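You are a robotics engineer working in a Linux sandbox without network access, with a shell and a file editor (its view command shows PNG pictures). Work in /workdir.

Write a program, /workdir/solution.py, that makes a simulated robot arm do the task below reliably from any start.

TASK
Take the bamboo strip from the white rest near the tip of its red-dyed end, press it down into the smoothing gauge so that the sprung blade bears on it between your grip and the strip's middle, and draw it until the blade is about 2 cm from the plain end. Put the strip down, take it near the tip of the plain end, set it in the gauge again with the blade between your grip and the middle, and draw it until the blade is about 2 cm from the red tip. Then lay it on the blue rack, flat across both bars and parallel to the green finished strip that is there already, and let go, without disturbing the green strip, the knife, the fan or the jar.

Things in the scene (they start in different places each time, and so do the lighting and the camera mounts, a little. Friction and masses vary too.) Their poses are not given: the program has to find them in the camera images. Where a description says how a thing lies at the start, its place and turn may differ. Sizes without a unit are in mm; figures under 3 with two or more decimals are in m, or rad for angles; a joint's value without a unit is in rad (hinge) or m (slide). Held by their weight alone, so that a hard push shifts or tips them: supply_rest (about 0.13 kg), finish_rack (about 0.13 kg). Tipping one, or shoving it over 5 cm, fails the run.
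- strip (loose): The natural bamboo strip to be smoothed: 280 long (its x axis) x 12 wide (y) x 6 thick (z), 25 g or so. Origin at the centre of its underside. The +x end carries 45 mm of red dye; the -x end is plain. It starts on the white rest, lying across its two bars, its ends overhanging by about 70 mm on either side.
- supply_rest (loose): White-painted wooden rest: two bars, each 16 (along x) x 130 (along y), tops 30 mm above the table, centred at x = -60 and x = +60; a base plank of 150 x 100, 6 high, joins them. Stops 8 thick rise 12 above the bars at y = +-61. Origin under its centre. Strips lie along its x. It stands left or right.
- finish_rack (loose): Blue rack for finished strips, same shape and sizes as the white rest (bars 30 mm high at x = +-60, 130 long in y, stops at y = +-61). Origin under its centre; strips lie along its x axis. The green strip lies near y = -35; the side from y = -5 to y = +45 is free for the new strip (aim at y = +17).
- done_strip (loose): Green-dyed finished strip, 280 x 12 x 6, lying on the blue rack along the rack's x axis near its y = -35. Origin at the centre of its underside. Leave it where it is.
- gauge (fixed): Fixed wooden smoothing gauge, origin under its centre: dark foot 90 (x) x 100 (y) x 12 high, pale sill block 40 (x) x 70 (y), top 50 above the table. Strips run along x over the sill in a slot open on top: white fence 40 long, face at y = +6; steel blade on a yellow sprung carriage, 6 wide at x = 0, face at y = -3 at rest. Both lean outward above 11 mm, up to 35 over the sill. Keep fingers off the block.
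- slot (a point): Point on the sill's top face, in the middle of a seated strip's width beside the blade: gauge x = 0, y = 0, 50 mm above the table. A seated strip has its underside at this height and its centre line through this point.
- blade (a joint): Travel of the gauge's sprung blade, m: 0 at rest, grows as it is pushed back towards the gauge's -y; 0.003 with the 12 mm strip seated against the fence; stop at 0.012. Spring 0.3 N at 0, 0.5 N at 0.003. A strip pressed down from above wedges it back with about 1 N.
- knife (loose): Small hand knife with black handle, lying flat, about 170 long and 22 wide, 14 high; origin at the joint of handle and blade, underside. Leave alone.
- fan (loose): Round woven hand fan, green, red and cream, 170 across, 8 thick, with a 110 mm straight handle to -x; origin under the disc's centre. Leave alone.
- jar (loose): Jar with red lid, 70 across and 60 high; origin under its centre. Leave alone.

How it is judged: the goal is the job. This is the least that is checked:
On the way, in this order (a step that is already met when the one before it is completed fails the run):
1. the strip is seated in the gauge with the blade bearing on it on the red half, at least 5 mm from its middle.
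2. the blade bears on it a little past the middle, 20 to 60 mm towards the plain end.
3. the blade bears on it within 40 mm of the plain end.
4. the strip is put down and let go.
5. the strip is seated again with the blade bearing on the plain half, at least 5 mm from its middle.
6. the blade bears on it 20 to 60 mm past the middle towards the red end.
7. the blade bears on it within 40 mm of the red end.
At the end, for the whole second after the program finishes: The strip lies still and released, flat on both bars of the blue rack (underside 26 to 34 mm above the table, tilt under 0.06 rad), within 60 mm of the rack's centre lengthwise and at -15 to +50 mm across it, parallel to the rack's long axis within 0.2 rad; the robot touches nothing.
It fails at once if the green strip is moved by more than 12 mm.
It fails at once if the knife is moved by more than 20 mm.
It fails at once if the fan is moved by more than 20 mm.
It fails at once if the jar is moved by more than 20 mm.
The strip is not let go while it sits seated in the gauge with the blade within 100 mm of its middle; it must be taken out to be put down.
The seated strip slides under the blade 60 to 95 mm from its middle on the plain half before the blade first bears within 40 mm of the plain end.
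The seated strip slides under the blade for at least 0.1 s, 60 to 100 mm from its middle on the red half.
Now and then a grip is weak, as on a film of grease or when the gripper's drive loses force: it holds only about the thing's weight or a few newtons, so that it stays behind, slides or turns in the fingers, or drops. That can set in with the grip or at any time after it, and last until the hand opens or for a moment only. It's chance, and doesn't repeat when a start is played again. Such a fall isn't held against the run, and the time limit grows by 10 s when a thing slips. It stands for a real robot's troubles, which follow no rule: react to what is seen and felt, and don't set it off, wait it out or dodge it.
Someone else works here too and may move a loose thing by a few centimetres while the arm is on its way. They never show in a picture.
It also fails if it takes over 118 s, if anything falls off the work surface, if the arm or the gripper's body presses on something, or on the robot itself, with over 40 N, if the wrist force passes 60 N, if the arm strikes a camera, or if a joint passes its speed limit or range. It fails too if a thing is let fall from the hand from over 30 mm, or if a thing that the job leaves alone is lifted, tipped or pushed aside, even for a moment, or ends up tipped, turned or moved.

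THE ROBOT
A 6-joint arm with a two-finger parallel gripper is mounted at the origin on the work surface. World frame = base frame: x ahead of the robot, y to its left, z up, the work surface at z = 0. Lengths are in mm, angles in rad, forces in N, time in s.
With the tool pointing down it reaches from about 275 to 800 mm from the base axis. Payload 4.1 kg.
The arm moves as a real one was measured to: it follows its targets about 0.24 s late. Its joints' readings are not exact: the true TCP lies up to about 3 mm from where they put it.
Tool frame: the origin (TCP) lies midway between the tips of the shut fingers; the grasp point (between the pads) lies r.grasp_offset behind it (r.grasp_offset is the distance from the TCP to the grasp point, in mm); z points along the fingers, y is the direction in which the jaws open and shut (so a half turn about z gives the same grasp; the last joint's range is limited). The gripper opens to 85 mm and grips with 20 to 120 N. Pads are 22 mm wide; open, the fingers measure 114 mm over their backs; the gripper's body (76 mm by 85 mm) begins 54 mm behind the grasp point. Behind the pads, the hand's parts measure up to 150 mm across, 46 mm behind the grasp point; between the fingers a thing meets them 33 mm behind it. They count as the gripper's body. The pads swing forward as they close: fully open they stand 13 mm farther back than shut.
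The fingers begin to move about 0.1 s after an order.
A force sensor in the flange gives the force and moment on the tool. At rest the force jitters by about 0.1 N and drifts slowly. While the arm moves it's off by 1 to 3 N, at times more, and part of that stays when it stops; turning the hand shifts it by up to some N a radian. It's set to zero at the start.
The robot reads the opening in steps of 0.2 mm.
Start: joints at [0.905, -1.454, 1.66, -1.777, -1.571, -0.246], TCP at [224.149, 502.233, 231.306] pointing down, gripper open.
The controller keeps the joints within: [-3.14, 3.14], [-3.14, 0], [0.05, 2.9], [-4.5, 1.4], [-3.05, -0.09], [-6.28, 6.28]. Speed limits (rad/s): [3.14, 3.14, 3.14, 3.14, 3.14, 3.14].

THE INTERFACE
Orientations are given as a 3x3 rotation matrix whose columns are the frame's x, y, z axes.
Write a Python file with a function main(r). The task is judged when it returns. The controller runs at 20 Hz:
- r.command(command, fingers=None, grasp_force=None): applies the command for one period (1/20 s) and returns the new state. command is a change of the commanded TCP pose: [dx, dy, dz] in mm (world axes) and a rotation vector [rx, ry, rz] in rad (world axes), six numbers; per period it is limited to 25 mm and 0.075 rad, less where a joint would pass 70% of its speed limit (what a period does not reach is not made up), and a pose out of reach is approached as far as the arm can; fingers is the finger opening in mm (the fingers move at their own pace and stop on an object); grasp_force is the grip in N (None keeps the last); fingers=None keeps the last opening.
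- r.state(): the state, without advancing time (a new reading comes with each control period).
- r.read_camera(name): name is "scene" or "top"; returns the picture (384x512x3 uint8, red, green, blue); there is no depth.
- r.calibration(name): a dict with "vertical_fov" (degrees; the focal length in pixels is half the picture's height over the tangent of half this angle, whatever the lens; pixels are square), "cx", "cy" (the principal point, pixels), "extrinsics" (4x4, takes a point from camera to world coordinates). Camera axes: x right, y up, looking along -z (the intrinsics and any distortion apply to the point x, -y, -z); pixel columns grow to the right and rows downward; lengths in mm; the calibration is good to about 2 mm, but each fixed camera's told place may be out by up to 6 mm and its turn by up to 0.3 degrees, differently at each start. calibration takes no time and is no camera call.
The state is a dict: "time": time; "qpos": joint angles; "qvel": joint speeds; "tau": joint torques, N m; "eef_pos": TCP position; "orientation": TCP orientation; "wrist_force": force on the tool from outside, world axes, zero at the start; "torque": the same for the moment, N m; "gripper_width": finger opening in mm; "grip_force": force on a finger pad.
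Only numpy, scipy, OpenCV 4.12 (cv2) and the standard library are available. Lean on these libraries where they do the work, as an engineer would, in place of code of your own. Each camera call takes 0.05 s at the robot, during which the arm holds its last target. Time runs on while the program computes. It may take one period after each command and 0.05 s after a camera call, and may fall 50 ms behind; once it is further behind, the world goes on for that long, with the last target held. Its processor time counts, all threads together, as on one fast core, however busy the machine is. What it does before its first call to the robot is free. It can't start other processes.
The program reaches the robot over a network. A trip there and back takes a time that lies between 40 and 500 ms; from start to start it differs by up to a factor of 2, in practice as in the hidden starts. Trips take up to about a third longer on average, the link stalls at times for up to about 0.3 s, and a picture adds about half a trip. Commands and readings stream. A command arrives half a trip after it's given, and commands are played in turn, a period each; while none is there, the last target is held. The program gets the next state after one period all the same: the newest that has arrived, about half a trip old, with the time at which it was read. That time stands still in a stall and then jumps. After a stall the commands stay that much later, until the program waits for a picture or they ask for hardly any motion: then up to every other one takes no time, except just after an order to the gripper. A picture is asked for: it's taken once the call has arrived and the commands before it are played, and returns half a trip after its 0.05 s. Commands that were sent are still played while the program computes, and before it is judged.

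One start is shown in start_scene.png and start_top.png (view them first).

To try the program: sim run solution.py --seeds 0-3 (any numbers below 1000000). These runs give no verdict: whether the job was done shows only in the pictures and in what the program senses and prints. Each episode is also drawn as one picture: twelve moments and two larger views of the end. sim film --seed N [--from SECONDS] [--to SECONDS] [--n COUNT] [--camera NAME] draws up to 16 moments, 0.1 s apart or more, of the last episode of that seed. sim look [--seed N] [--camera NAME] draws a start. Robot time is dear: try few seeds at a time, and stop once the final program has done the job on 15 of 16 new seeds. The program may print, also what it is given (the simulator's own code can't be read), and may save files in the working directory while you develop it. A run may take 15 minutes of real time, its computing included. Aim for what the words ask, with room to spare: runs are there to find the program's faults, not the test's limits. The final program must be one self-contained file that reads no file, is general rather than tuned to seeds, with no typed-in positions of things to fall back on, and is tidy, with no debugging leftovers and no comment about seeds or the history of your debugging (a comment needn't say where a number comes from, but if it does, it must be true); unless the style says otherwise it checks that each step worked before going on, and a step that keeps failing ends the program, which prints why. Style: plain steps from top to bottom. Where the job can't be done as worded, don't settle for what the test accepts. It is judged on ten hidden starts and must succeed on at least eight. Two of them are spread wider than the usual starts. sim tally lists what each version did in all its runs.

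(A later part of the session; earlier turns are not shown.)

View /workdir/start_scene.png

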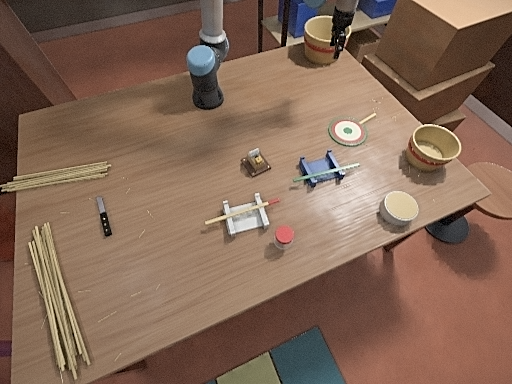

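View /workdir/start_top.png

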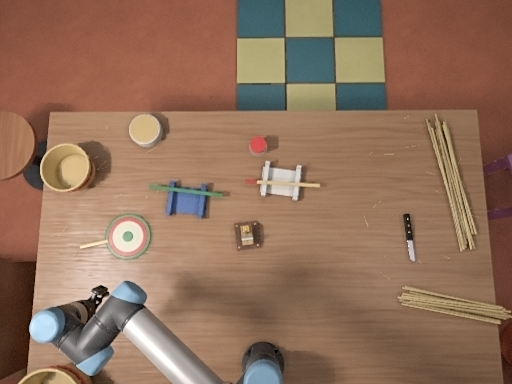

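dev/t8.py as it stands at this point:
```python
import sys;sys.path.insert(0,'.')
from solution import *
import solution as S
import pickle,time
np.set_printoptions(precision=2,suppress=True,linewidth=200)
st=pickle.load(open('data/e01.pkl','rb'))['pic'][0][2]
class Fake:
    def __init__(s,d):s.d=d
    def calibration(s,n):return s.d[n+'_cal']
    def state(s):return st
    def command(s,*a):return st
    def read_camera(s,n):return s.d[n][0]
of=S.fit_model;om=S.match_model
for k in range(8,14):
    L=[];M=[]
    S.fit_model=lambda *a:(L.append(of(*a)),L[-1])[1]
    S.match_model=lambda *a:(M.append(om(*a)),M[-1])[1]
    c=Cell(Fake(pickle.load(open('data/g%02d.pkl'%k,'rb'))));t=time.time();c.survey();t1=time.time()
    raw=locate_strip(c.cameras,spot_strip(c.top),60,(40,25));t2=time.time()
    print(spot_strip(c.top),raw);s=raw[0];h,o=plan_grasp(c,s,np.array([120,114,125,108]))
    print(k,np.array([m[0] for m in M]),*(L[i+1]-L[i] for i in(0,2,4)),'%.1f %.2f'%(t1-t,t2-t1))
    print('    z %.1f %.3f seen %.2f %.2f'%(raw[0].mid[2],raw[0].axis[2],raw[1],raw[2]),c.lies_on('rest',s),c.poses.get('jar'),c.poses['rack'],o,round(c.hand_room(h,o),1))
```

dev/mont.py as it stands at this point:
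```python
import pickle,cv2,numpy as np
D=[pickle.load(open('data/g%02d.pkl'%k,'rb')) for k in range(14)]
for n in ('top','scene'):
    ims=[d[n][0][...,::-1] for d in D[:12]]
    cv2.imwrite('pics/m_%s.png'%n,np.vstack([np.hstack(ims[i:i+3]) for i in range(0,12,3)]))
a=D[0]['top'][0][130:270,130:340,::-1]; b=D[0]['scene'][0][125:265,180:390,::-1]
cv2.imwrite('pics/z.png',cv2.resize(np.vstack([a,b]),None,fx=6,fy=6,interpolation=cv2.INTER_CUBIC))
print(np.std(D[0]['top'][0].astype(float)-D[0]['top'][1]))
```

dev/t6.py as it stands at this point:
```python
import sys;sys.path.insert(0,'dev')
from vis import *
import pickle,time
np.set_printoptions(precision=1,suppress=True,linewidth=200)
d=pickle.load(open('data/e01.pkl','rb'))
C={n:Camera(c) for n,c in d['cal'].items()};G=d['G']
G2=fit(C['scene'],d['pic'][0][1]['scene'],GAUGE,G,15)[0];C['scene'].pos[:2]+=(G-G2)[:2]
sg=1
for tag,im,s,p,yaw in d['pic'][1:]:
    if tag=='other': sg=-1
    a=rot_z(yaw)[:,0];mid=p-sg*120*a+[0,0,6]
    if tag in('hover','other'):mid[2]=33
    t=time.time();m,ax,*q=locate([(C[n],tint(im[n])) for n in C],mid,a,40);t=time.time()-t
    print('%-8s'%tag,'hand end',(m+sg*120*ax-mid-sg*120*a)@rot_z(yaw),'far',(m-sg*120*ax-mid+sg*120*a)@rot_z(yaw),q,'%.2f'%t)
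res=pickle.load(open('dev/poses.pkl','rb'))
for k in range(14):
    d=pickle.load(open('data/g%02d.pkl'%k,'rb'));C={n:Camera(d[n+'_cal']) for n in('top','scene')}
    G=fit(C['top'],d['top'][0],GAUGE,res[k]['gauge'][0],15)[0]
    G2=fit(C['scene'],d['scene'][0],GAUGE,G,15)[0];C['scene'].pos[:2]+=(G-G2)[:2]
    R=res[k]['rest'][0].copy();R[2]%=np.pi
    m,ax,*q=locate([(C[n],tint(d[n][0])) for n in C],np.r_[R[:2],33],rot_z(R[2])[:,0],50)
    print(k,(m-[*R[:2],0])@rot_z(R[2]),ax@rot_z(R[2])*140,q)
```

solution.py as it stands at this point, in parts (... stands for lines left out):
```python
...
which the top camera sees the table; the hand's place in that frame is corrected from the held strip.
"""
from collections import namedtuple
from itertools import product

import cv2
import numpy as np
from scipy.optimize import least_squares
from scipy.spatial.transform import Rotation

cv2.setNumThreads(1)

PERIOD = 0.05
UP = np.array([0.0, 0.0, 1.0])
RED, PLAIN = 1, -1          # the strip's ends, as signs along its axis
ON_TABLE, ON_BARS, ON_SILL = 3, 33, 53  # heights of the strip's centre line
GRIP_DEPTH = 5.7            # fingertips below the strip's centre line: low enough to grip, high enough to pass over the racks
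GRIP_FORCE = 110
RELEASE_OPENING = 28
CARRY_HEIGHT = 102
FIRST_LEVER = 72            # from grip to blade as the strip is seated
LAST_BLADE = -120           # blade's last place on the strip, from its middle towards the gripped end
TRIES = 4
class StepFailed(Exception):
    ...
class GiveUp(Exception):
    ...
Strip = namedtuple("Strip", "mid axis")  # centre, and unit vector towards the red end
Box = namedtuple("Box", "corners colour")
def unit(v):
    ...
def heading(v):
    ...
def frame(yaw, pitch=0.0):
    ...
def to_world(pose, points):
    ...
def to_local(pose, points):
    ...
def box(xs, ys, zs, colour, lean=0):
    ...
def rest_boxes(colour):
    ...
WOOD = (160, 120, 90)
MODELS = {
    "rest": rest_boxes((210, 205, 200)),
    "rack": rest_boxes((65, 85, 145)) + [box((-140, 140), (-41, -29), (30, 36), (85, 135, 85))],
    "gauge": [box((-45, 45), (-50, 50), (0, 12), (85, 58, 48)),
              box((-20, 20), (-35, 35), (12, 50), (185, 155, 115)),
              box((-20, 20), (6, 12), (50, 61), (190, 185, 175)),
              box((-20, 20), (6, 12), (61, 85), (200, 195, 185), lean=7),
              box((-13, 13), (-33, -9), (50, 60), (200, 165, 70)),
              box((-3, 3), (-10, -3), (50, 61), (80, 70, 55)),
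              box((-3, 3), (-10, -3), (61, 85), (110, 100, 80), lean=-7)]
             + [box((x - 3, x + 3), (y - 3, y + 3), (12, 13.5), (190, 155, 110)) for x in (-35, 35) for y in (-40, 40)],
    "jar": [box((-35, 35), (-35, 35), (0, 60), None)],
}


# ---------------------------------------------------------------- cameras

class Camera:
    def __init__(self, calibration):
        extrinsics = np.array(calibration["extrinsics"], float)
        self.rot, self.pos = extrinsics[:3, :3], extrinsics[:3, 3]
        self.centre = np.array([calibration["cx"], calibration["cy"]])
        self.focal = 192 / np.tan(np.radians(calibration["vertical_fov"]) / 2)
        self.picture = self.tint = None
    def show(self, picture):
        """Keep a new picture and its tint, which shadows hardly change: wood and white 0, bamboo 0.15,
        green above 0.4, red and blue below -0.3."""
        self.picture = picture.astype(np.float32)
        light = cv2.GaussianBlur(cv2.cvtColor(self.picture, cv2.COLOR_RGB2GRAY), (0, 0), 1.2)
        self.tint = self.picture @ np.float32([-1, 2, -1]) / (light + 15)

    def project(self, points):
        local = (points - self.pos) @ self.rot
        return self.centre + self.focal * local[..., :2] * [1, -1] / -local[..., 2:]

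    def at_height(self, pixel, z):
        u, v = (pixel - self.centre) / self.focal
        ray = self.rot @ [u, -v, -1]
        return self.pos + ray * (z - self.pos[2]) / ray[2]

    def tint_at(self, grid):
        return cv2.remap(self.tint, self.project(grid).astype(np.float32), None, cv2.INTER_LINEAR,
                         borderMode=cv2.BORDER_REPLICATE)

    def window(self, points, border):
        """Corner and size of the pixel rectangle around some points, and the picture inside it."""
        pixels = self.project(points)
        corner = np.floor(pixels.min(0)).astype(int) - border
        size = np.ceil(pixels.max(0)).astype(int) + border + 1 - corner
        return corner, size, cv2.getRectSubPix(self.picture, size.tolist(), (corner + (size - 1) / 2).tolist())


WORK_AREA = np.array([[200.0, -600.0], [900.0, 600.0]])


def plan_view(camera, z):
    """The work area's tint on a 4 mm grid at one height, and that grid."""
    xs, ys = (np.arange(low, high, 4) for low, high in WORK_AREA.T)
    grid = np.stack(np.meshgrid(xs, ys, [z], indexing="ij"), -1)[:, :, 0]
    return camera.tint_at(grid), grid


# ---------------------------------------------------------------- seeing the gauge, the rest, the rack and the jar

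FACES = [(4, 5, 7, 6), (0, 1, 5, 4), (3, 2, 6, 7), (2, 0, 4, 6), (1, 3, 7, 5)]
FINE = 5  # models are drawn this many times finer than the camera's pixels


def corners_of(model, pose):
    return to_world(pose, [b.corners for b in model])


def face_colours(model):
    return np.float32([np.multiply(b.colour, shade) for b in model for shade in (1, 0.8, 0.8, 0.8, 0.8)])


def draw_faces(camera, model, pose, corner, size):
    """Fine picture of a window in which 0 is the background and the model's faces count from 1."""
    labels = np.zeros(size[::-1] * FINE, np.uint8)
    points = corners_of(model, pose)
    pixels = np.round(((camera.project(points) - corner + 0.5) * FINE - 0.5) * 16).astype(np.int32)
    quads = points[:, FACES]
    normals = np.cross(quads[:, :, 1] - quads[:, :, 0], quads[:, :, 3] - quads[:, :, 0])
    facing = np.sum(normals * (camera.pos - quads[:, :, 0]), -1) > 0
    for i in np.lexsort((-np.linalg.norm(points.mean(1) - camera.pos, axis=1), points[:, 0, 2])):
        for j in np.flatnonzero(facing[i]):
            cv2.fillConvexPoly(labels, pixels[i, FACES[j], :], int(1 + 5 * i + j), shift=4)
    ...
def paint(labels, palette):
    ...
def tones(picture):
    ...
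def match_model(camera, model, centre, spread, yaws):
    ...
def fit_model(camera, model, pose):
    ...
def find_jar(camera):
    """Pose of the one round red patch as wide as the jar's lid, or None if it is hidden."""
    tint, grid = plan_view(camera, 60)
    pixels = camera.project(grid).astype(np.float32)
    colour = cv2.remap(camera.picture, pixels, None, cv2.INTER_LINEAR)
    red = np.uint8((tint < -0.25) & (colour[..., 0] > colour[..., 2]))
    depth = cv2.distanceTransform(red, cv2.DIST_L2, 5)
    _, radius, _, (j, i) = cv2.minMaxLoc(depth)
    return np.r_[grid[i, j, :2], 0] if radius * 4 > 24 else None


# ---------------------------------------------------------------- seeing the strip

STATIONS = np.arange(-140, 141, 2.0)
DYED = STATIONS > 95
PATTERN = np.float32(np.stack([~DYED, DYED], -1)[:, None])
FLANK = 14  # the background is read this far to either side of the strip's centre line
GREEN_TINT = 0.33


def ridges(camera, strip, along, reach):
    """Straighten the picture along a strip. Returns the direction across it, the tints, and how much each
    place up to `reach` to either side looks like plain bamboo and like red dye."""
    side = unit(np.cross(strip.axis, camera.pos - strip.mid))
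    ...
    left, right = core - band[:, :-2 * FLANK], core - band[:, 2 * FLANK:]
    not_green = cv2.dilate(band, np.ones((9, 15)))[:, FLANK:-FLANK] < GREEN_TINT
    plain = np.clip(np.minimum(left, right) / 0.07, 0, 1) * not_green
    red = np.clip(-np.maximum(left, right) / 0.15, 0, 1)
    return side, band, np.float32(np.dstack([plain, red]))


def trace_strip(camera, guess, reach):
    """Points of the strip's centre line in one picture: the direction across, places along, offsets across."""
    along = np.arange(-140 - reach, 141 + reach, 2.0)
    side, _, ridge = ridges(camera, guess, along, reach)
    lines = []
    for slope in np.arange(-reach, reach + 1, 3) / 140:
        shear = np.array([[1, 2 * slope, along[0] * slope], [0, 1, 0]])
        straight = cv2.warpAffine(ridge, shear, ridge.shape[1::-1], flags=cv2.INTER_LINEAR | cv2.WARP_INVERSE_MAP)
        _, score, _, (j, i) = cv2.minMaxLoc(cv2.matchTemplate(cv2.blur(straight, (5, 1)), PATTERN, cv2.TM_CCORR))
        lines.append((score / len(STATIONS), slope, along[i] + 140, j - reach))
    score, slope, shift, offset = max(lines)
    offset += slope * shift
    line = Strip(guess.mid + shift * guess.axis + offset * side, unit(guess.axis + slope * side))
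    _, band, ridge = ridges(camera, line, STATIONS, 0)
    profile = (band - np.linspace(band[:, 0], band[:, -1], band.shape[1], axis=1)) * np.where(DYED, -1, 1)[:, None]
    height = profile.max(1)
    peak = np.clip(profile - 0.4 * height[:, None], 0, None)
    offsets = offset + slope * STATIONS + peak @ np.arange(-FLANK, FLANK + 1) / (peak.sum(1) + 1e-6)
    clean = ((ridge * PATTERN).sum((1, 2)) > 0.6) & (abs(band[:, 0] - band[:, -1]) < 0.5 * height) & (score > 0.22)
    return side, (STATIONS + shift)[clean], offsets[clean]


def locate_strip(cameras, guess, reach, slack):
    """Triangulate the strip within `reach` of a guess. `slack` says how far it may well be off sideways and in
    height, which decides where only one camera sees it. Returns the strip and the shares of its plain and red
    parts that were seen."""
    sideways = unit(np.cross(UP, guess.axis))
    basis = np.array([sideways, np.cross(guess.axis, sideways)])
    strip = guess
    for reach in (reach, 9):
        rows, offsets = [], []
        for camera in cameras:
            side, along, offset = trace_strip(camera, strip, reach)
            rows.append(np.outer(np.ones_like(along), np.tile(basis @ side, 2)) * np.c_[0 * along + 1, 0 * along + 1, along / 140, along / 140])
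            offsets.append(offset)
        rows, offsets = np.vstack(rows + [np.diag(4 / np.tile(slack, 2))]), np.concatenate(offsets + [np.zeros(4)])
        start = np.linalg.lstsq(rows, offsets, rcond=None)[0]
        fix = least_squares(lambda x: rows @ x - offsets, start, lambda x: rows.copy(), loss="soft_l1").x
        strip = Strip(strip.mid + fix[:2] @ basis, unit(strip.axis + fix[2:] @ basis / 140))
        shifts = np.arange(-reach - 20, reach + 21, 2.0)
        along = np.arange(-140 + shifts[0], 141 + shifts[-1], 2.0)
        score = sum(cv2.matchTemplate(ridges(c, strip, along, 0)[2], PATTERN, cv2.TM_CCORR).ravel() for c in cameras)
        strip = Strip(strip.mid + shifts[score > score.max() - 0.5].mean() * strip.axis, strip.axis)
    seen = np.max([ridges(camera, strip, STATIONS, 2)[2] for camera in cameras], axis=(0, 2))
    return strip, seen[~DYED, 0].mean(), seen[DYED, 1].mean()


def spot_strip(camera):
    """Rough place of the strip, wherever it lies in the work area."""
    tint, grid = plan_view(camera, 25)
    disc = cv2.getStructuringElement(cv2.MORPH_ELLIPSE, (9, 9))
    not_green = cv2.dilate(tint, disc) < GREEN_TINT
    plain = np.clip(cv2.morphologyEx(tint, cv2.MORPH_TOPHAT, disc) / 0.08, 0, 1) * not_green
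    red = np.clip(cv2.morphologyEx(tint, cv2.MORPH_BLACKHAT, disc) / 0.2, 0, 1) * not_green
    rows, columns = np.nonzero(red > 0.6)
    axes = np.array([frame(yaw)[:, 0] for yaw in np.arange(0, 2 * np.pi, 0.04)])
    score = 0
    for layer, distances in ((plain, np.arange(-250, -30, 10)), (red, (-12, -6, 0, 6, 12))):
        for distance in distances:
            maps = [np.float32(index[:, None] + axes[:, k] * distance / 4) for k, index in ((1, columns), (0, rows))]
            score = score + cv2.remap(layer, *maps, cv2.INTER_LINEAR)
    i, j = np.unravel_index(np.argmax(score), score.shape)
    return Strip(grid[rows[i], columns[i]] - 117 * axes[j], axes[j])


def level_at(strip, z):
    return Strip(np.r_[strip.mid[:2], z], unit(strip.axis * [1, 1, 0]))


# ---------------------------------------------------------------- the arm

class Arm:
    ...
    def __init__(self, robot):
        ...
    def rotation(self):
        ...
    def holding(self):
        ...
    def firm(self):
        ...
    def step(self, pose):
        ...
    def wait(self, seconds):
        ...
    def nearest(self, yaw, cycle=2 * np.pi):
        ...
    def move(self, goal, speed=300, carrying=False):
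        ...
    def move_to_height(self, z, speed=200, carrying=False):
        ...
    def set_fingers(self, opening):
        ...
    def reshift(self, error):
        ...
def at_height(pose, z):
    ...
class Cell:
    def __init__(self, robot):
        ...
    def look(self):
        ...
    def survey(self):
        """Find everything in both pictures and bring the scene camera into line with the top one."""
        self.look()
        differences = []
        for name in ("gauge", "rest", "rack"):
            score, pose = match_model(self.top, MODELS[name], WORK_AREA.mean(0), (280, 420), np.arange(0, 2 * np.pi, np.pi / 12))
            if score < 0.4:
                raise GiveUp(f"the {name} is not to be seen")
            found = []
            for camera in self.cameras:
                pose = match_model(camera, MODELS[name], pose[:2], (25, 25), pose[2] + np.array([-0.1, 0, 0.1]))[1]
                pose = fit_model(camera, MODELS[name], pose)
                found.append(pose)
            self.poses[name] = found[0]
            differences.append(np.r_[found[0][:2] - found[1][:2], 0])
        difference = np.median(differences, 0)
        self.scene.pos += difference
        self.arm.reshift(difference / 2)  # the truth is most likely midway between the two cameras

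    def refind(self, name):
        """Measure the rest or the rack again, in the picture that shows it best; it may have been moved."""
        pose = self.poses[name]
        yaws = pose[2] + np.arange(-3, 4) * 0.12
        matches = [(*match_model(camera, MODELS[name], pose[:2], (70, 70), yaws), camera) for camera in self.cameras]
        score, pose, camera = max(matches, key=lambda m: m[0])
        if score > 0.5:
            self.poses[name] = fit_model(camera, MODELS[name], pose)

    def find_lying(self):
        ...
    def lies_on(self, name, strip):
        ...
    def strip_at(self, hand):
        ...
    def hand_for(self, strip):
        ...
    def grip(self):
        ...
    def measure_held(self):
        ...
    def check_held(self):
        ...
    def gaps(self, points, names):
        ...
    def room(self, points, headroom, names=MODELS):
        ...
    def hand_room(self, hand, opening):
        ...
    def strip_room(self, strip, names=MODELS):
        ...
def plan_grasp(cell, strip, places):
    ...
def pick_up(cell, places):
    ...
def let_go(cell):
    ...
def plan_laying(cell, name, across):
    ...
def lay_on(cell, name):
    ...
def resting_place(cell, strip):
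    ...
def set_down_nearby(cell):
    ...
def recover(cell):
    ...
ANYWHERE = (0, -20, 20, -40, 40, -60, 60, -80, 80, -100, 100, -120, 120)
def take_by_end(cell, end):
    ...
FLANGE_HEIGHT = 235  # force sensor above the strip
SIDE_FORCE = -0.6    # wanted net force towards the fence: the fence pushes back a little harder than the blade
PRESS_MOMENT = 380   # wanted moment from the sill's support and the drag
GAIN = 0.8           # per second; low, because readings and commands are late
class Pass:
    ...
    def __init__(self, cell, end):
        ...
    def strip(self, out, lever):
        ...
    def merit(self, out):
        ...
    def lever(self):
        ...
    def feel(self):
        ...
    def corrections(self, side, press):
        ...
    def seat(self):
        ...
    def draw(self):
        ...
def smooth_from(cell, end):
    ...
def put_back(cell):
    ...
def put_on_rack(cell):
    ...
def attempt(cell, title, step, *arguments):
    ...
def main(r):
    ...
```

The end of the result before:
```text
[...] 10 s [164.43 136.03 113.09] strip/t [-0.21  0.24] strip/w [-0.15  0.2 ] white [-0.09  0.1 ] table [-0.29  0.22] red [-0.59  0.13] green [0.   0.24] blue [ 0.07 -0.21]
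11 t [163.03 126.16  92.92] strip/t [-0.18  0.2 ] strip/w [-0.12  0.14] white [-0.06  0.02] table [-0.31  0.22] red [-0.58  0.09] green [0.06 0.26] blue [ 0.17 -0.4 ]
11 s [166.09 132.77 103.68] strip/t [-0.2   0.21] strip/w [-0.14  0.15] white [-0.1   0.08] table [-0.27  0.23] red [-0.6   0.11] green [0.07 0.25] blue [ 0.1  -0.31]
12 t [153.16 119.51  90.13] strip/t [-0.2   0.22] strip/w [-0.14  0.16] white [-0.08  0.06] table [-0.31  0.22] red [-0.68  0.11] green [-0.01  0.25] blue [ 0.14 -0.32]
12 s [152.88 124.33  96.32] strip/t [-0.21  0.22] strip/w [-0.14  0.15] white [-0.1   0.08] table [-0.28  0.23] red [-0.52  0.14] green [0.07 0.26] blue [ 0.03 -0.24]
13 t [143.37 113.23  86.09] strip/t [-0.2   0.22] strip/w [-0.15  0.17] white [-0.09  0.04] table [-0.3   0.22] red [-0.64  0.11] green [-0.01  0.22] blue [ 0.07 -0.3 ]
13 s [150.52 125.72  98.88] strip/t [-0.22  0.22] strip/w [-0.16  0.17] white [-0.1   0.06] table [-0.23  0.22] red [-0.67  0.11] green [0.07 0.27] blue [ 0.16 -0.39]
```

```bash
cd /workdir; python3 - <<'E'
s=open('solution.py').read()
def rep(a,b,n=1):
    global s
    assert s.count(a)>=1,a
    s=s.replace(a,b)
def between(a,b,new):
    global s
    i=s.index(a);j=s.index(b,i);s=s[:i]+new+s[j:]
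between("class Camera:","    def project(",'''WORK_AREA = np.array([[200.0, -600.0], [900.0, 600.0]])


def work_grid(z, cell=4):
    xs, ys = (np.arange(low, high, cell) for low, high in WORK_AREA.T)
    return np.stack(np.meshgrid(xs, ys, [z], indexing="ij"), -1)[:, :, 0]


class Camera:
    def __init__(self, calibration):
        extrinsics = np.array(calibration["extrinsics"], float)
        self.rot, self.pos = extrinsics[:3, :3], extrinsics[:3, 3]
        self.centre = np.array([calibration["cx"], calibration["cy"]])
        self.focal = 192 / np.tan(np.radians(calibration["vertical_fov"]) / 2)
        self.picture = self.cues = None

    def show(self, picture):
        """Keep a new picture, colour-balanced on the table, and three cues that shadows hardly change: the tint
        (wood and white about 0.05, bamboo 0.17, red and blue below -0.3), where it is red and where it is green."""
        table = np.median(self.sample(picture, work_grid(0, 20)), axis=(0, 1))
        self.picture = picture * np.float32(WOOD / table)
        red, green, blue = cv2.split(self.picture)
        light = cv2.GaussianBlur(cv2.cvtColor(self.picture, cv2.COLOR_RGB2GRAY), (0, 0), 1.2) + 15
        redness = (red - green) / light
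        tint = 1.5 * (green - blue) / light - redness
        is_green = cv2.dilate(np.float32((tint > 0.22) & (redness < 0.06) & (light > 50)), np.ones((3, 3)))
        self.cues = cv2.merge([tint, np.float32(redness > 0.36), is_green])

''')
between("    def tint_at(","    def window(",'''    def sample(self, image, grid):
        return cv2.remap(image, np.float32(self.project(grid)), None, cv2.INTER_LINEAR, borderMode=cv2.BORDER_REPLICATE)

    def cues_at(self, grid):
        return np.moveaxis(self.sample(self.cues, grid), -1, 0)

''')
i=s.rindex("WORK_AREA = np.array");j=s.index("# ---------------------------------------------------------------- seeing the gauge")
s=s[:i]+s[j:]
between("    tint, grid = plan_view(camera, 60)","    _, radius",'''    grid = work_grid(60)
    tint, is_red, _ = camera.cues_at(grid)
    depth = cv2.distanceTransform(np.uint8((tint < -0.25) & (is_red > 0.5)), cv2.DIST_L2, 5)
''')
between("GREEN_TINT = 0.33","def trace_strip",'''

def likeness(cues, left, right):
    """How much places look like plain bamboo and like red dye, given their cues and the tints to either side."""
    tint, is_red, is_green = cues
    plain = np.clip((tint - np.maximum(left, right)) / 0.06, 0, 1) * (1 - is_green)
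    red = np.clip((np.minimum(left, right) - tint) / 0.2, 0, 1) * is_red
    return np.stack([plain, red], -1)


def ridges(camera, strip, along, reach):
    """Straighten the picture along a strip. Returns the direction across it, the tints, and the likeness of
    each place up to `reach` to either side."""
    side = unit(np.cross(strip.axis, camera.pos - strip.mid))
    across = np.arange(-reach - FLANK, reach + FLANK + 1.0)
    cues = camera.cues_at(strip.mid + along[:, None, None] * strip.axis + across[:, None] * side)
    band = cues[0] = cv2.blur(cues[0], (3, 3))
    return side, band, likeness(cues[..., FLANK:-FLANK], band[:, :-2 * FLANK], band[:, 2 * FLANK:])


''')
between("def spot_strip","def level_at",'''def spot_strip(camera):
    """Rough place of the strip, wherever it lies: the red patch with the best line of bamboo leading up to it."""
    grid = work_grid(25)
    tint, is_red, _ = camera.cues_at(grid)
    patches = grid[(is_red > 0.5) & (tint < -0.15) & (tint <= cv2.erode(tint, np.ones((3, 3))))]
    axes = np.array([frame(yaw)[:, 0] for yaw in np.arange(0, 2 * np.pi, 0.03)])
    sides = FLANK * np.cross(UP, axes)
    score = np.zeros((len(patches), len(axes)))
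    for distance in np.arange(-250, 11, 10):
        places = patches[:, None] + distance * axes
        like = likeness(camera.cues_at(places), camera.cues_at(places + sides)[0], camera.cues_at(places - sides)[0])
        score += like[..., 0] if distance < -20 else like[..., 1]
    if not score.size:
        raise StepFailed("the strip is not to be seen")
    i, j = np.unravel_index(np.argmax(score), score.shape)
    return Strip(patches[i] - 117 * axes[j], axes[j])


''')
rep("rows.append(np.outer(np.ones_like(along), np.tile(basis @ side, 2)) * np.c_[0 * along + 1, 0 * along + 1, along / 140, along / 140])",
    "rows.append(np.kron(np.c_[np.ones_like(along), along / 140], basis @ side))")
open('solution.py','w').write(s)
E
sed -i 's/    print(spot_strip(c.top),raw);s=raw\[0\];h,o=/    s=c.find_lying();h,o=/; s/range(8,14)/range(14)/' dev/t8.py; OMP_NUM_THREADS=1 python3 dev/t8.py
```

```text
0 [0.61 0.62 0.55 0.84 0.9  0.82 0.93 0.94 0.89] [  7. -11.  -0.] [  8.55 -10.76   0.  ] [  7.98 -11.23  -0.  ] 1.7 0.40
    z 33.5 0.005 seen 0.96 0.99 True [788.  36.   0.] [683.08 198.7    1.6 ] 44 15.0
1 [0.6  0.61 0.61 0.86 0.86 0.8  0.91 0.91 0.89] [-12.59  -1.17  -0.03] [-11.48  -3.37   0.  ] [-9.37  1.66 -0.01] 1.0 0.23
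    z 32.1 0.026 seen 0.92 0.97 True [768.  40.   0.] [608.88 214.93   1.37] 44 15.0
2 [0.63 0.65 0.56 0.86 0.86 0.76 0.85 0.91 0.86] [-7.54  2.27 -0.  ] [-7.09  0.36  0.01] [-7.32  2.71 -0.  ] 1.7 0.28
    z 33.3 0.009 seen 0.97 0.96 True [796.  -8.   0.] [510.22 227.33   1.44] 44 15.0
3 [0.66 0.67 0.55 0.84 0.88 0.8  0.92 0.92 0.87] [ 1.03  2.44 -0.  ] [1.79 5.65 0.01] [ 2.38  3.59 -0.  ] 1.4 0.39
    z 34.7 0.008 seen 0.98 0.97 True [740.   8.   0.] [574.98 222.52   1.56] 44 15.0
4 [0.69 0.69 0.61 0.81 0.85 0.76 0.92 0.92 0.84] [-1.97 -0.85 -0.02] [ 3.09 -1.37  0.02] [1.28 2.1  0.01] 1.6 0.44
    z 32.7 0.026 seen 0.97 0.98 True [784.  32.   0.] [667.83  53.15   1.57] 44 15.0
5 [0.56 0.61 0.51 0.8  0.8  0.7  0.9  0.94 0.92] [-1.17 -3.33 -0.  ] [ 1.27 -3.36  0.01] [ 3.21 -6.33  0.01] 1.6 0.41
    z 35.1 0.005 seen 0.99 0.93 True [772.  28.   0.] [ 590.68 -209.88    1.47] 44 15.0
6 [0.64 0.63 0.43 0.83 0.84 0.56 0.86 0.93 0.91] [ 2.62  3.25 -0.02] [ 4.44  4.18 -0.01] [ 6.41  1.48 -0.  ] 1.3 0.25
    z 38.1 0.012 seen 0.99 0.93 True [768.  36.   0.] [ 634.96 -255.69    1.71] 44 15.0
7 [0.61 0.64 0.57 0.8  0.87 0.75 0.88 0.93 0.85] [-3.23  3.94  0.01] [-2.15  3.27 -0.  ] [-1.33  6.03 -0.02] 1.6 0.40
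    z 35.2 -0.002 seen 0.98 0.93 True [772.   8.   0.] [602.37 264.02   1.49] 44 15.0
8 [0.6  0.62 0.53 0.8  0.82 0.75 0.9  0.94 0.92] [9.3  0.83 0.  ] [ 9.16 -1.82  0.  ] [ 7.16 -3.39 -0.  ] 1.6 0.26
    z 33.9 0.001 seen 0.79 0.96 True [848.  84.   0.] [ 706.15 -112.85    1.5 ] 44 15.0
9 [0.55 0.56 0.6  0.8  0.83 0.76 0.89 0.94 0.93] [-10.51   1.22  -0.01] [-9.26  1.24 -0.01] [-7.29  0.3   0.01] 1.9 0.39
    z 36.4 0.009 seen 0.97 0.95 True [736.   8.   0.] [ 665.24 -269.17    1.4 ] 44 15.0
10 [0.62 0.63 0.56 0.8  0.85 0.75 0.89 0.92 0.89] [ 2.88  3.7  -0.01] [4.97 0.93 0.01] [ 4.28  6.18 -0.  ] 1.4 0.23
    z 34.9 0.002 seen 0.99 0.94 True [796. -12.   0.] [667.91 171.54   1.5 ] 44 9.7
11 [0.63 0.64 0.59 0.8  0.81 0.75 0.93 0.94 0.93] [ 3.77 -4.23  0.01] [ 4.12 -4.18 -0.  ] [ 4.48 -3.1   0.  ] 1.4 0.37
    z 33.8 0.018 seen 0.86 0.91 True [712. -40.   0.] [ 581.68 -279.98    1.59] 44 15.0
12 [0.64 0.68 0.62 0.82 0.87 0.79 0.93 0.93 0.89] [ 5.26 -6.94 -0.  ] [ 6.45 -6.68  0.  ] [ 4.11 -7.12 -0.01] 1.5 0.24
    z 34.8 0.001 seen 0.87 0.99 True [784.   4.   0.] [657.77 170.39   1.6 ] 44 15.0
13 [0.62 0.67 0.48 0.85 0.85 0.77 0.88 0.93 0.88] [-5.29 -4.06 -0.01] [-4.29 -4.91 -0.01] [-4.31 -2.47 -0.01] 1.1 0.26
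    z 34.2 0.024 seen 0.83 0.98 True [728. -68.   0.] [585.67 243.87   1.68] 44 15.0
```

```bash
cd /workdir; python3 - <<'E'
s=open('solution.py').read()
a=s.index("        differences = []");b=s.index("    def refind")
s=s[:a]+'''        places = []
        for name in ("gauge", "rest", "rack"):
            score, pose = match_model(self.top, MODELS[name], WORK_AREA.mean(0), (280, 420), np.arange(0, 2 * np.pi, np.pi / 12))
            if score < 0.4:
                raise GiveUp(f"the {name} is not to be seen")
            for camera in self.cameras:
                pose = match_model(camera, MODELS[name], pose[:2], (25, 25), pose[2] + np.array([-0.1, 0, 0.1]))[1]
                pose = fit_model(camera, MODELS[name], pose)
                self.poses.setdefault(name, pose)
                places.append(np.r_[pose[:2], 20])
        by_top, by_scene = np.array(places[0::2]), np.array(places[1::2])
        turn = Rotation.align_vectors(*([unit(p - self.scene.pos) for p in seen] for seen in (by_top, by_scene)))[0]
        self.scene.rot = turn.as_matrix() @ self.scene.rot
        self.arm.reshift(np.mean(by_top - by_scene, 0) / 2)  # the truth is most likely midway between the cameras

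'''+s[b:]
open('solution.py','w').write(s)
E
OMP_NUM_THREADS=1 python3 dev/t8.py | grep ' z '
```

```text
    z 33.1 0.002 seen 0.96 0.99 True [788.  36.   0.] [683.08 198.7    1.6 ] 44 15.0
    z 32.2 0.029 seen 0.92 0.97 True [768.  40.   0.] [608.88 214.93   1.37] 44 15.0
    z 33.7 0.013 seen 0.97 0.96 True [796.  -8.   0.] [510.22 227.33   1.44] 44 15.0
    z 35.4 0.004 seen 0.98 0.97 True [740.   8.   0.] [574.98 222.52   1.56] 44 15.0
    z 33.6 0.010 seen 0.97 0.97 True [784.  32.   0.] [667.83  53.15   1.57] 44 15.0
    z 34.4 -0.001 seen 1.00 0.95 True [772.  28.   0.] [ 590.68 -209.88    1.47] 44 15.0
    z 37.8 0.008 seen 0.99 0.91 True [768.  36.   0.] [ 634.96 -255.69    1.71] 44 15.0
    z 35.0 -0.002 seen 0.98 0.94 True [772.   8.   0.] [602.37 264.02   1.49] 44 15.0
    z 36.0 0.020 seen 0.79 0.95 True [848.  84.   0.] [ 706.15 -112.85    1.5 ] 44 15.0
    z 36.0 0.005 seen 0.97 0.94 True [736.   8.   0.] [ 665.24 -269.17    1.4 ] 44 15.0
    z 34.9 -0.002 seen 0.99 0.96 True [796. -12.   0.] [667.91 171.54   1.5 ] 44 9.5
    z 32.9 0.016 seen 0.86 0.93 True [712. -40.   0.] [ 581.68 -279.98    1.59] 44 15.0
    z 36.1 -0.017 seen 0.87 0.99 True [784.   4.   0.] [657.77 170.39   1.6 ] 44 15.0
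    z 34.4 0.028 seen 0.83 0.98 True [728. -68.   0.] [585.67 243.87   1.68] 44 15.0
```

```bash
cd /workdir; cat > dev/t10.py <<'E'
exec(open('dev/t8.py').read().split("of=S")[0])
o=[]
for k in (1,13,12,8):
    c=Cell(Fake(pickle.load(open('data/g%02d.pkl'%k,'rb'))));c.survey();s=c.find_lying()
    for cam in c.cameras:
        side,a,t=trace_strip(cam,s,9)
        print(k,np.array([t[(a>=x)&(a<x+20)].mean() if ((a>=x)&(a<x+20)).any() else np.nan for x in range(-140,140,20)]))
        g=s.mid+np.arange(-160,160,.5)[:,None,None]*s.axis+np.arange(-25,25,.5)[:,None]*side
        o.append(np.hstack([cam.sample(cam.picture,g).transpose(1,0,2),np.dstack([cam.cues_at(g)[0].T*700+80]*3)]))
        o[-1][50,::8]=0
cv2.imwrite('pics/z.png',np.vstack(o).clip(0,255).astype(np.uint8)[...,::-1])
E
OMP_NUM_THREADS=1 python3 dev/t10.py
```

View /workdir/pics/z.png

```text
1 [-0.54  0.74  0.21 -0.01  0.22  0.04 -0.25 -0.2  -0.02 -0.19  0.04  0.38  0.06  0.1 ]
1 [ 0.99  1.04  0.68  0.76  0.34  0.89  0.4   0.29  0.03  0.63 -0.19  0.46 -0.33 -0.65]
13 [ 0.19   nan   nan -0.09  0.37 -0.15 -0.22 -0.07 -0.11 -0.25 -0.2  -0.06  0.23  0.32]
13 [  nan   nan   nan -0.46 -0.6  -0.05 -0.32 -0.12 -0.5   0.46 -1.35 -1.56 -1.7  -2.66]
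12 [0.74 0.88 1.64 0.92 0.44 0.66 0.41 0.75 0.86 0.56 0.43 1.01 0.74 0.74]
12 [  nan -0.7  -0.32 -0.26 -1.28 -1.3  -1.48 -1.33 -1.18 -0.8  -1.5    nan -0.8  -0.79]
8 [ 0.31   nan   nan   nan -0.08  0.63  0.39  0.55  0.79  0.41  0.25   nan  0.36  0.51]
8 [-2.99 -0.72 -0.51   nan -1.44 -1.01 -1.47 -1.     nan   nan -2.07 -2.63 -3.16 -2.89]
```

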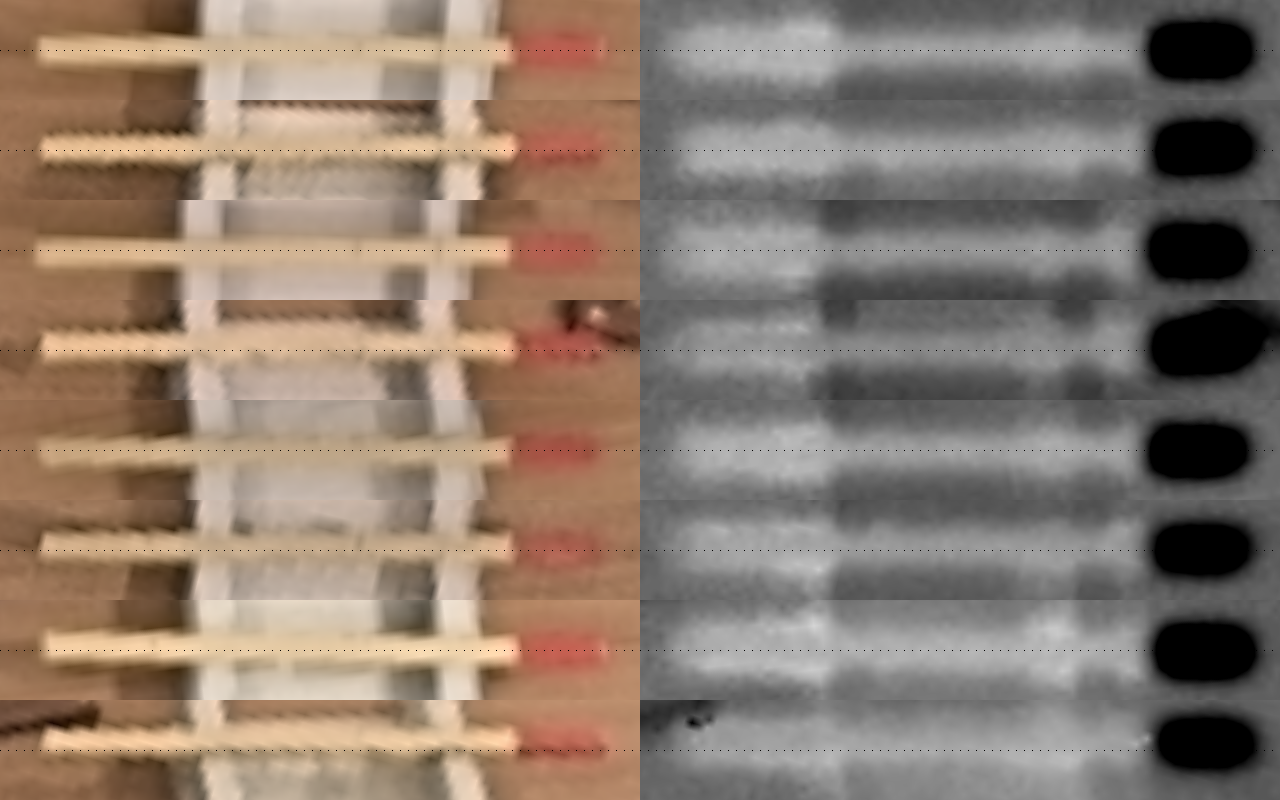

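```bash
cd /workdir; python3 - <<'E'
s=open('solution.py').read()
def between(a,b,new):
    global s
    i=s.index(a);j=s.index(b,i);s=s[:i]+new+s[j:]
s=s.replace("tint = 1.5 * (green","tint = 1.25 * (green").replace("(tint > 0.22) & (redness < 0.06)","(tint > 0.18) & (redness < 0.06)").replace("about 0.05, bamboo 0.17","about 0, bamboo 0.12")
between("def ridges(","def locate_strip",'''def straightened(camera, strip, along, across):
    """The direction across the strip as the camera sees it, and a grid of points along and across the strip."""
    side = unit(np.cross(strip.axis, camera.pos - strip.mid))
    return side, strip.mid + along[:, None, None] * strip.axis + across[:, None] * side


def ridges(camera, strip, along, reach):
    """The likeness of places along the strip and up to `reach` to either side of it."""
    cues = camera.cues_at(straightened(camera, strip, along, np.arange(-reach - FLANK, reach + FLANK + 1.0))[1])
    tint = cues[0] = cv2.blur(cues[0], (3, 3))
    return likeness(cues[..., FLANK:-FLANK], tint[:, :-2 * FLANK], tint[:, 2 * FLANK:])


def sheared(image, along, slope):
    """An image with rows at `along`, each moved sideways so that a line of this slope becomes a column."""
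    shear = np.array([[1, (along[1] - along[0]) * slope, along[0] * slope], [0, 1, 0]])
    return cv2.warpAffine(image, shear, image.shape[1::-1], flags=cv2.INTER_LINEAR | cv2.WARP_INVERSE_MAP)


def trace_strip(camera, guess, reach):
    """Points of the strip's centre line in one picture: the direction across, places along, offsets across.
    The line is found by colour and then sharpened on the strip's two edges."""
    along = np.arange(-140 - reach, 141 + reach, 2.0)
    ridge = cv2.blur(ridges(camera, guess, along, reach), (5, 1))
    lines = []
    for slope in np.arange(-reach, reach + 1, 3) / 140:
        _, score, _, (j, i) = cv2.minMaxLoc(cv2.matchTemplate(sheared(ridge, along, slope), PATTERN, cv2.TM_CCORR))
        lines.append((score / len(STATIONS), slope, along[i] + 140, j - reach))
    score, slope, shift, offset = max(lines)
    offset += slope * shift
    side, _ = straightened(camera, guess, STATIONS, np.zeros(1))
    line = Strip(guess.mid + shift * guess.axis + offset * side, unit(guess.axis + slope * side))
    visible = ((ridges(camera, line, STATIONS, 2).max(1) * PATTERN[:, 0]).sum(1) > 0.5) & (score > 0.22)

    across = np.arange(-14, 14.1, 0.25)
    band = np.log(camera.sample(camera.picture, straightened(camera, line, STATIONS, across)[1]) + 20)
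    band = cv2.GaussianBlur(band, (0, 0), 4, sigmaY=1)
    edges = np.float32(np.sqrt(np.linalg.norm(np.gradient(band, axis=1), axis=2)) * visible[:, None])
    both = edges[:, :-50] + edges[:, 50:]  # edges 12.5 mm apart
    tilts = np.arange(-4, 4.1, 0.2) / 140
    scores = np.array([sheared(both, STATIONS, 4 * tilt).sum(0)[15:-15] for tilt in tilts])
    i, j = np.unravel_index(np.argmax(scores), scores.shape)
    return side, (STATIONS + shift)[visible], (offset + across[40 + j] + (slope + tilts[i]) * STATIONS)[visible]


''')
between("        start = np.linalg.lstsq(rows","        strip = Strip(strip.mid + fix","        fix = np.linalg.lstsq(rows, offsets, rcond=None)[0]\n")
s=s.replace("from scipy.optimize import least_squares\n","").replace("ridges(c, strip, along, 0)[2]","ridges(c, strip, along, 0)").replace("ridges(camera, strip, STATIONS, 2)[2]","ridges(camera, strip, STATIONS, 2)")
open('solution.py','w').write(s)
E
OMP_NUM_THREADS=1 python3 dev/t8.py | grep ' z '
cat > dev/t6.py <<'E'
exec(open('dev/t8.py').read().split("of=S")[0])
d=pickle.load(open('data/e01.pkl','rb'))
c=Cell(Fake({**{n+'_cal':v for n,v in d['cal'].items()},**{n:[v] for n,v in d['pic'][0][1].items()}}));c.survey()
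sg=1
for tag,im,s,p,yaw in d['pic'][1:]:
    if tag=='other': sg=-1
    a=frame(yaw)[:,0];mid=p-sg*120*a+[0,0,6]
    if tag in('hover','other'):mid[2]=33
    t=time.time();c.top.show(im['top']);c.scene.show(im['scene']);(m,ax),*q=locate_strip(c.cameras,Strip(mid,a),36,(4,40));t=time.time()-t
    print('%-8s'%tag,'hand end',(m+sg*120*ax-mid-sg*120*a)@frame(yaw),'far',(m-sg*120*ax-mid+sg*120*a)@frame(yaw),np.array(q),'%.2f'%t)
E
OMP_NUM_THREADS=1 python3 dev/t6.py
```

```text
    z 35.7 0.015 seen 0.97 0.98 True [788.  36.   0.] [683.08 198.7    1.6 ] 44 15.0
    z 37.2 0.033 seen 0.92 0.97 True [768.  40.   0.] [608.88 214.93   1.37] 44 15.0
    z 37.3 0.029 seen 0.98 0.95 True [796.  -8.   0.] [510.22 227.33   1.44] 44 15.0
    z 39.1 0.010 seen 0.92 0.96 True [740.   8.   0.] [574.98 222.52   1.56] 44 15.0
    z 38.6 0.012 seen 0.84 0.94 True [784.  32.   0.] [667.83  53.15   1.57] 44 15.0
    z 37.9 0.002 seen 0.97 0.93 True [772.  28.   0.] [ 590.68 -209.88    1.47] 44 15.0
    z 37.8 -0.004 seen 0.99 0.92 True [768.  36.   0.] [ 634.96 -255.69    1.71] 44 15.0
    z 39.0 0.010 seen 0.81 0.92 True [776.   8.   0.] [602.37 264.02   1.49] 44 15.0
    z 41.1 0.035 seen 0.61 0.96 False [848.  88.   0.] [ 706.15 -112.85    1.5 ] 44 15.0
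    z 37.8 0.001 seen 0.94 0.94 True [736.   8.   0.] [ 665.24 -269.17    1.4 ] 44 15.0
    z 37.3 0.005 seen 0.96 0.94 True [796. -12.   0.] [667.91 171.54   1.5 ] 44 8.7
    z 36.9 0.001 seen 0.86 0.91 True [716. -40.   0.] [ 581.68 -279.98    1.59] 44 15.0
    z 37.5 -0.003 seen 0.85 0.98 True [784.   8.   0.] [657.77 170.39   1.6 ] 44 15.0
    z 40.4 0.003 seen 0.84 0.97 True [732. -68.   0.] [585.67 243.87   1.68] 44 15.0
hover    hand end [-1.01  1.4   2.27] far [-0.99  2.34  5.09] [0.87 0.93] 0.17
down     hand end [-3.01  1.64  3.16] far [-2.99  2.11  5.39] [0.9  0.11] 0.19
closed   hand end [-3.01  0.06  4.2 ] far [-2.99  1.56  6.63] [0.9  0.32] 0.22
lifted   hand end [-0.01  0.11  3.05] far [0.01 1.51 4.82] [0.98 0.46] 0.23
above    hand end [-7.   -0.18  3.49] far [-7.    1.52  4.07] [0.91 0.27] 0.22
aligned  hand end [-7.01 -0.22  0.87] far [-6.99  1.85  2.1 ] [0.93 0.26] 0.23
inserted hand end [-7.01  0.12  0.94] far [-6.98  2.95  3.48] [0.88 0.18] 0.22
seated   hand end [-6.01  0.2   2.06] far [-5.99  2.89  2.36] [0.88 0.15] 0.17
drawn    hand end [ 0.97 -0.62  6.63] far [1.03 0.68 1.07] [0.88 0.22] 0.20
out      hand end [ 2.94  2.04 -3.84] far [3.06 0.21 3.34] [0.93 0.36] 0.21
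return   hand end [-1.01 -0.29  3.49] far [-0.99  1.69  4.85] [0.97 0.4 ] 0.22
other    hand end [1.02 2.43 4.44] far [0.98 0.05 7.95] [0.88 0.98] 0.23
lifted2  hand end [ 1.81 -0.62  1.97] far [  0.18  -2.39 -25.89] [0.88 1.  ] 0.23
above2   hand end [-0.6  -0.47 -3.08] far [ -1.39  -1.72 -22.48] [0.75 0.95] 0.23
far2     hand end [1.79 0.76 1.78] far [  0.2   -0.35 -25.74] [0.91 0.99] 0.20
```

```bash
cd /workdir; cat > dev/t10.py <<'E'
exec(open('dev/t8.py').read().split("of=S")[0])
np.set_printoptions(precision=3)
o=[]
for k in (1,2,8):
    c=Cell(Fake(pickle.load(open('data/g%02d.pkl'%k,'rb'))));c.survey();s=spot_strip(c.top)
    for r in (60,9,9):
        s=locate_strip(c.cameras,s,r,(40,25))[0];print(k,s)
    s=level_at(s,33)
    for cam in c.cameras:
        side,a,t=trace_strip(cam,s,9)
        print(k,side,len(a),np.polyfit(a/140,t,1))
        g=s.mid+np.arange(-160,160,.25)[:,None,None]*s.axis+np.arange(-20,20,.25)[:,None]*side
        o.append(cam.sample(cam.picture,g).transpose(1,0,2).copy())
        o[-1][56,::8]=0;o[-1][104,::8]=0
cv2.imwrite('pics/z.png',np.vstack(o).clip(0,255).astype(np.uint8)[...,::-1])
E
OMP_NUM_THREADS=1 python3 dev/t10.py
```

View /workdir/pics/z.png

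```text
1 Strip(mid=array([ 570.881, -143.524,   37.246]), axis=array([-0.093,  0.995,  0.033]))
1 Strip(mid=array([ 570.881, -143.524,   37.246]), axis=array([-0.093,  0.995,  0.033]))
1 Strip(mid=array([ 570.881, -143.524,   37.246]), axis=array([-0.093,  0.995,  0.033]))
1 [0.989 0.092 0.114] 136 [0.6   0.504]
1 [ 0.873  0.081 -0.48 ] 136 [-2.4   -2.233]
2 Strip(mid=array([634.72 , -72.004,  37.324]), axis=array([-0.04 ,  0.999,  0.029]))
2 Strip(mid=array([634.72 , -72.004,  37.324]), axis=array([-0.04 ,  0.999,  0.029]))
2 Strip(mid=array([634.72 , -72.004,  37.324]), axis=array([-0.04 ,  0.999,  0.029]))
2 [0.985 0.039 0.166] 137 [0.6   0.754]
2 [ 0.891  0.035 -0.452] 137 [-1.8   -1.987]
8 Strip(mid=array([517.849, 126.809,  41.106]), axis=array([0.101, 0.994, 0.035]))
8 Strip(mid=array([517.849, 126.809,  41.106]), axis=array([0.101, 0.994, 0.035]))
8 Strip(mid=array([517.849, 126.809,  41.106]), axis=array([0.101, 0.994, 0.035]))
8 [ 0.993 -0.101  0.068] 111 [0.2   0.499]
8 [ 0.804 -0.082 -0.588] 80 [-2.8   -5.001]
```

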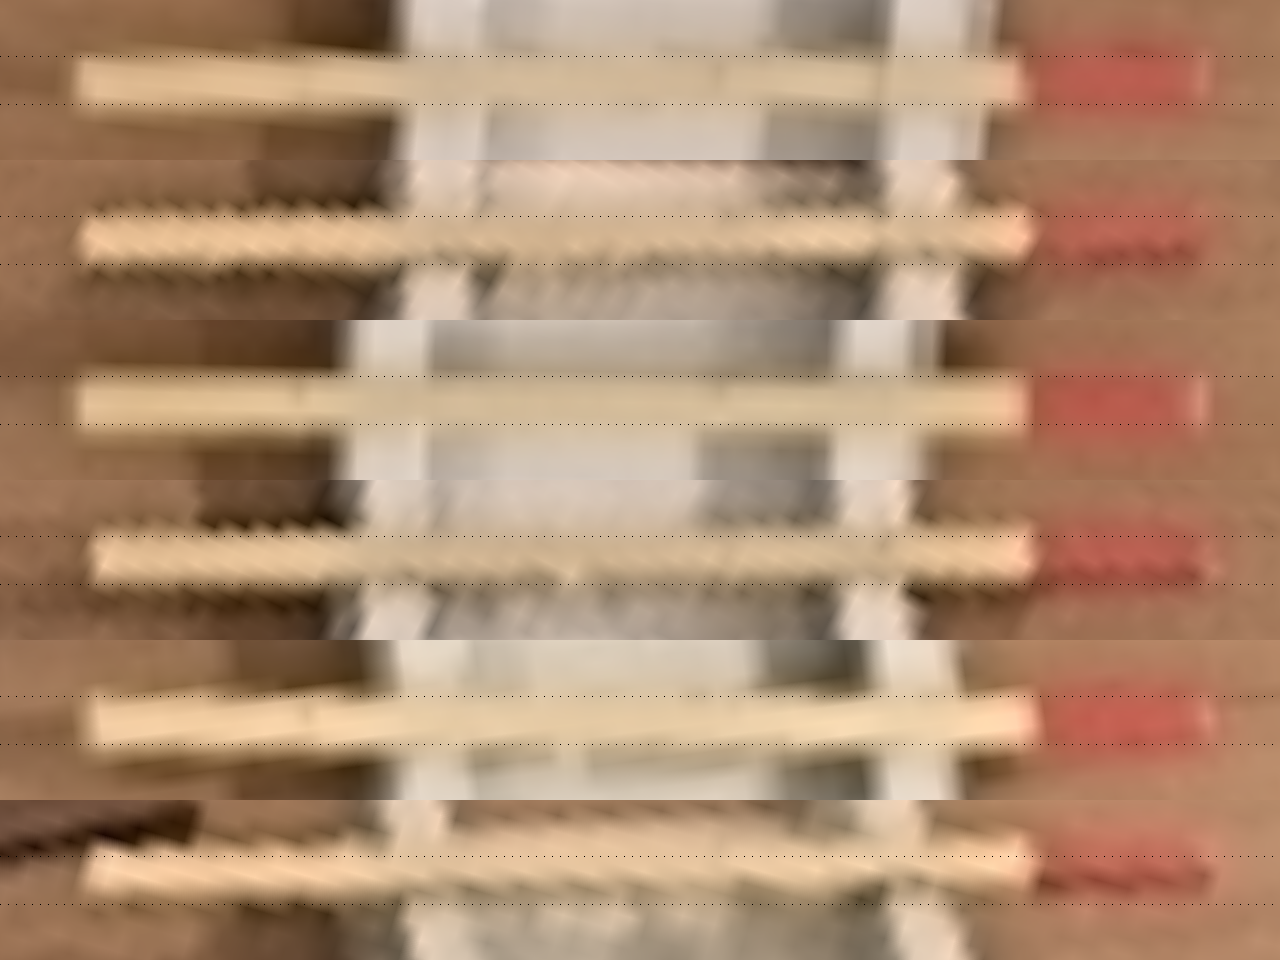

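```bash
cd /workdir; python3 - <<'E'
s=open('solution.py').read()
def between(a,b,new):
    global s
    i=s.index(a);j=s.index(b,i);s=s[:i]+new+s[j:]
between("    across = np.arange(-14, 14.1","def locate_strip",'''    across = np.arange(-3.5, 3.6, 0.25)
    half_width = 6 * unit(np.cross(UP, line.axis))
    edges = 0
    for edge in (3 * UP - half_width, 3 * UP + half_width):
        grid = straightened(camera, Strip(line.mid + edge, line.axis), STATIONS, across)[1]
        inner, outer = (np.log(camera.sample(camera.picture, grid + d * side) + 20) for d in (-1.5, 1.5))
        edges = edges + np.sqrt(np.linalg.norm(cv2.blur(outer - inner, (1, 5)), axis=2)) * visible[:, None]
    tilts = np.arange(-4, 4.1, 0.2) / 140
    scores = np.array([sheared(edges, STATIONS, 4 * tilt).sum(0) for tilt in tilts])[:, 16:-16]
    i, j = np.unravel_index(np.argmax(scores), scores.shape)
    return side, (STATIONS + shift)[visible], (offset + across[16 + j] + (slope + tilts[i]) * STATIONS)[visible]


''')
s=s.replace("np.arange(-3.5, 3.6, 0.25)","np.arange(-8, 8.1, 0.25)").replace("on the strip's two edges","on the two edges of the strip's top face")
open('solution.py','w').write(s)
E
OMP_NUM_THREADS=1 python3 dev/t8.py | grep ' z ';OMP_NUM_THREADS=1 python3 dev/t6.py
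```

```text
    z 33.5 0.010 seen 0.97 0.98 True [788.  36.   0.] [683.08 198.7    1.6 ] 44 15.0
    z 34.3 0.026 seen 0.92 0.97 True [768.  40.   0.] [608.88 214.93   1.37] 44 15.0
    z 35.1 0.037 seen 0.97 0.97 True [796.  -8.   0.] [510.22 227.33   1.44] 44 15.0
    z 36.3 0.003 seen 0.93 0.96 True [740.   8.   0.] [574.98 222.52   1.56] 44 15.0
    z 35.9 0.010 seen 0.84 0.96 True [784.  32.   0.] [667.83  53.15   1.57] 44 15.0
    z 35.7 -0.000 seen 0.97 0.95 True [772.  28.   0.] [ 590.68 -209.88    1.47] 44 15.0
    z 34.8 -0.004 seen 0.99 0.92 True [768.  36.   0.] [ 634.96 -255.69    1.71] 44 15.0
    z 35.7 0.005 seen 0.81 0.93 True [776.   8.   0.] [602.37 264.02   1.49] 44 15.0
    z 38.4 0.024 seen 0.62 0.95 True [848.  88.   0.] [ 706.15 -112.85    1.5 ] 44 15.0
    z 36.1 0.015 seen 0.94 0.94 True [736.   8.   0.] [ 665.24 -269.17    1.4 ] 44 15.0
    z 34.7 -0.002 seen 0.97 0.94 True [796. -12.   0.] [667.91 171.54   1.5 ] 44 8.7
    z 35.6 0.008 seen 0.86 0.92 True [716. -40.   0.] [ 581.68 -279.98    1.59] 44 15.0
    z 35.9 0.007 seen 0.85 0.98 True [784.   8.   0.] [657.77 170.39   1.6 ] 44 15.0
    z 36.7 -0.000 seen 0.84 0.97 True [732. -68.   0.] [585.67 243.87   1.68] 44 15.0
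hover    hand end [-2.01  0.66  5.28] far [-1.99  2.44  2.24] [0.87 0.9 ] 0.18
down     hand end [-3.    1.89  0.66] far [-3.    2.25  2.31] [0.91 0.11] 0.18
closed   hand end [-3.    0.37  2.94] far [-3.    1.78  3.14] [0.92 0.32] 0.13
lifted   hand end [-1.01 -0.54 -0.76] far [-0.99  1.55  1.14] [0.99 0.44] 0.14
above    hand end [-7.01 -0.13  3.03] far [-6.99  1.66 -0.04] [0.92 0.27] 0.16
aligned  hand end [-7.02  0.33  2.25] far [-6.98  2.1  -1.38] [0.93 0.26] 0.22
inserted hand end [-7.05 -0.02 -5.26] far [-6.94  3.04  1.16] [0.88 0.11] 0.23
seated   hand end [-6.01  0.66 -0.99] far [-5.99  3.02 -0.81] [0.88 0.15] 0.22
drawn    hand end [ 1.99 -1.02  1.31] far [ 2.01  1.15 -0.67] [0.88 0.24] 0.20
out      hand end [ 3.98 -2.76 -1.52] far [ 4.02  1.25 -0.07] [0.93 0.28] 0.17
return   hand end [-1.01 -0.57 -1.44] far [-0.99  1.74  1.52] [0.99 0.39] 0.16
other    hand end [1.01 2.71 2.11] far [ 0.99 -0.    3.92] [0.89 0.98] 0.14
lifted2  hand end [ 1.64 -0.07  0.57] far [  0.35  -1.88 -24.27] [0.87 1.  ] 0.13
above2   hand end [-0.19 -0.19  0.08] far [ -1.79  -1.63 -27.55] [0.76 0.94] 0.14
far2     hand end [1.91 0.9  0.12] far [  0.07  -0.35 -29.5 ] [0.91 0.98] 0.13
```

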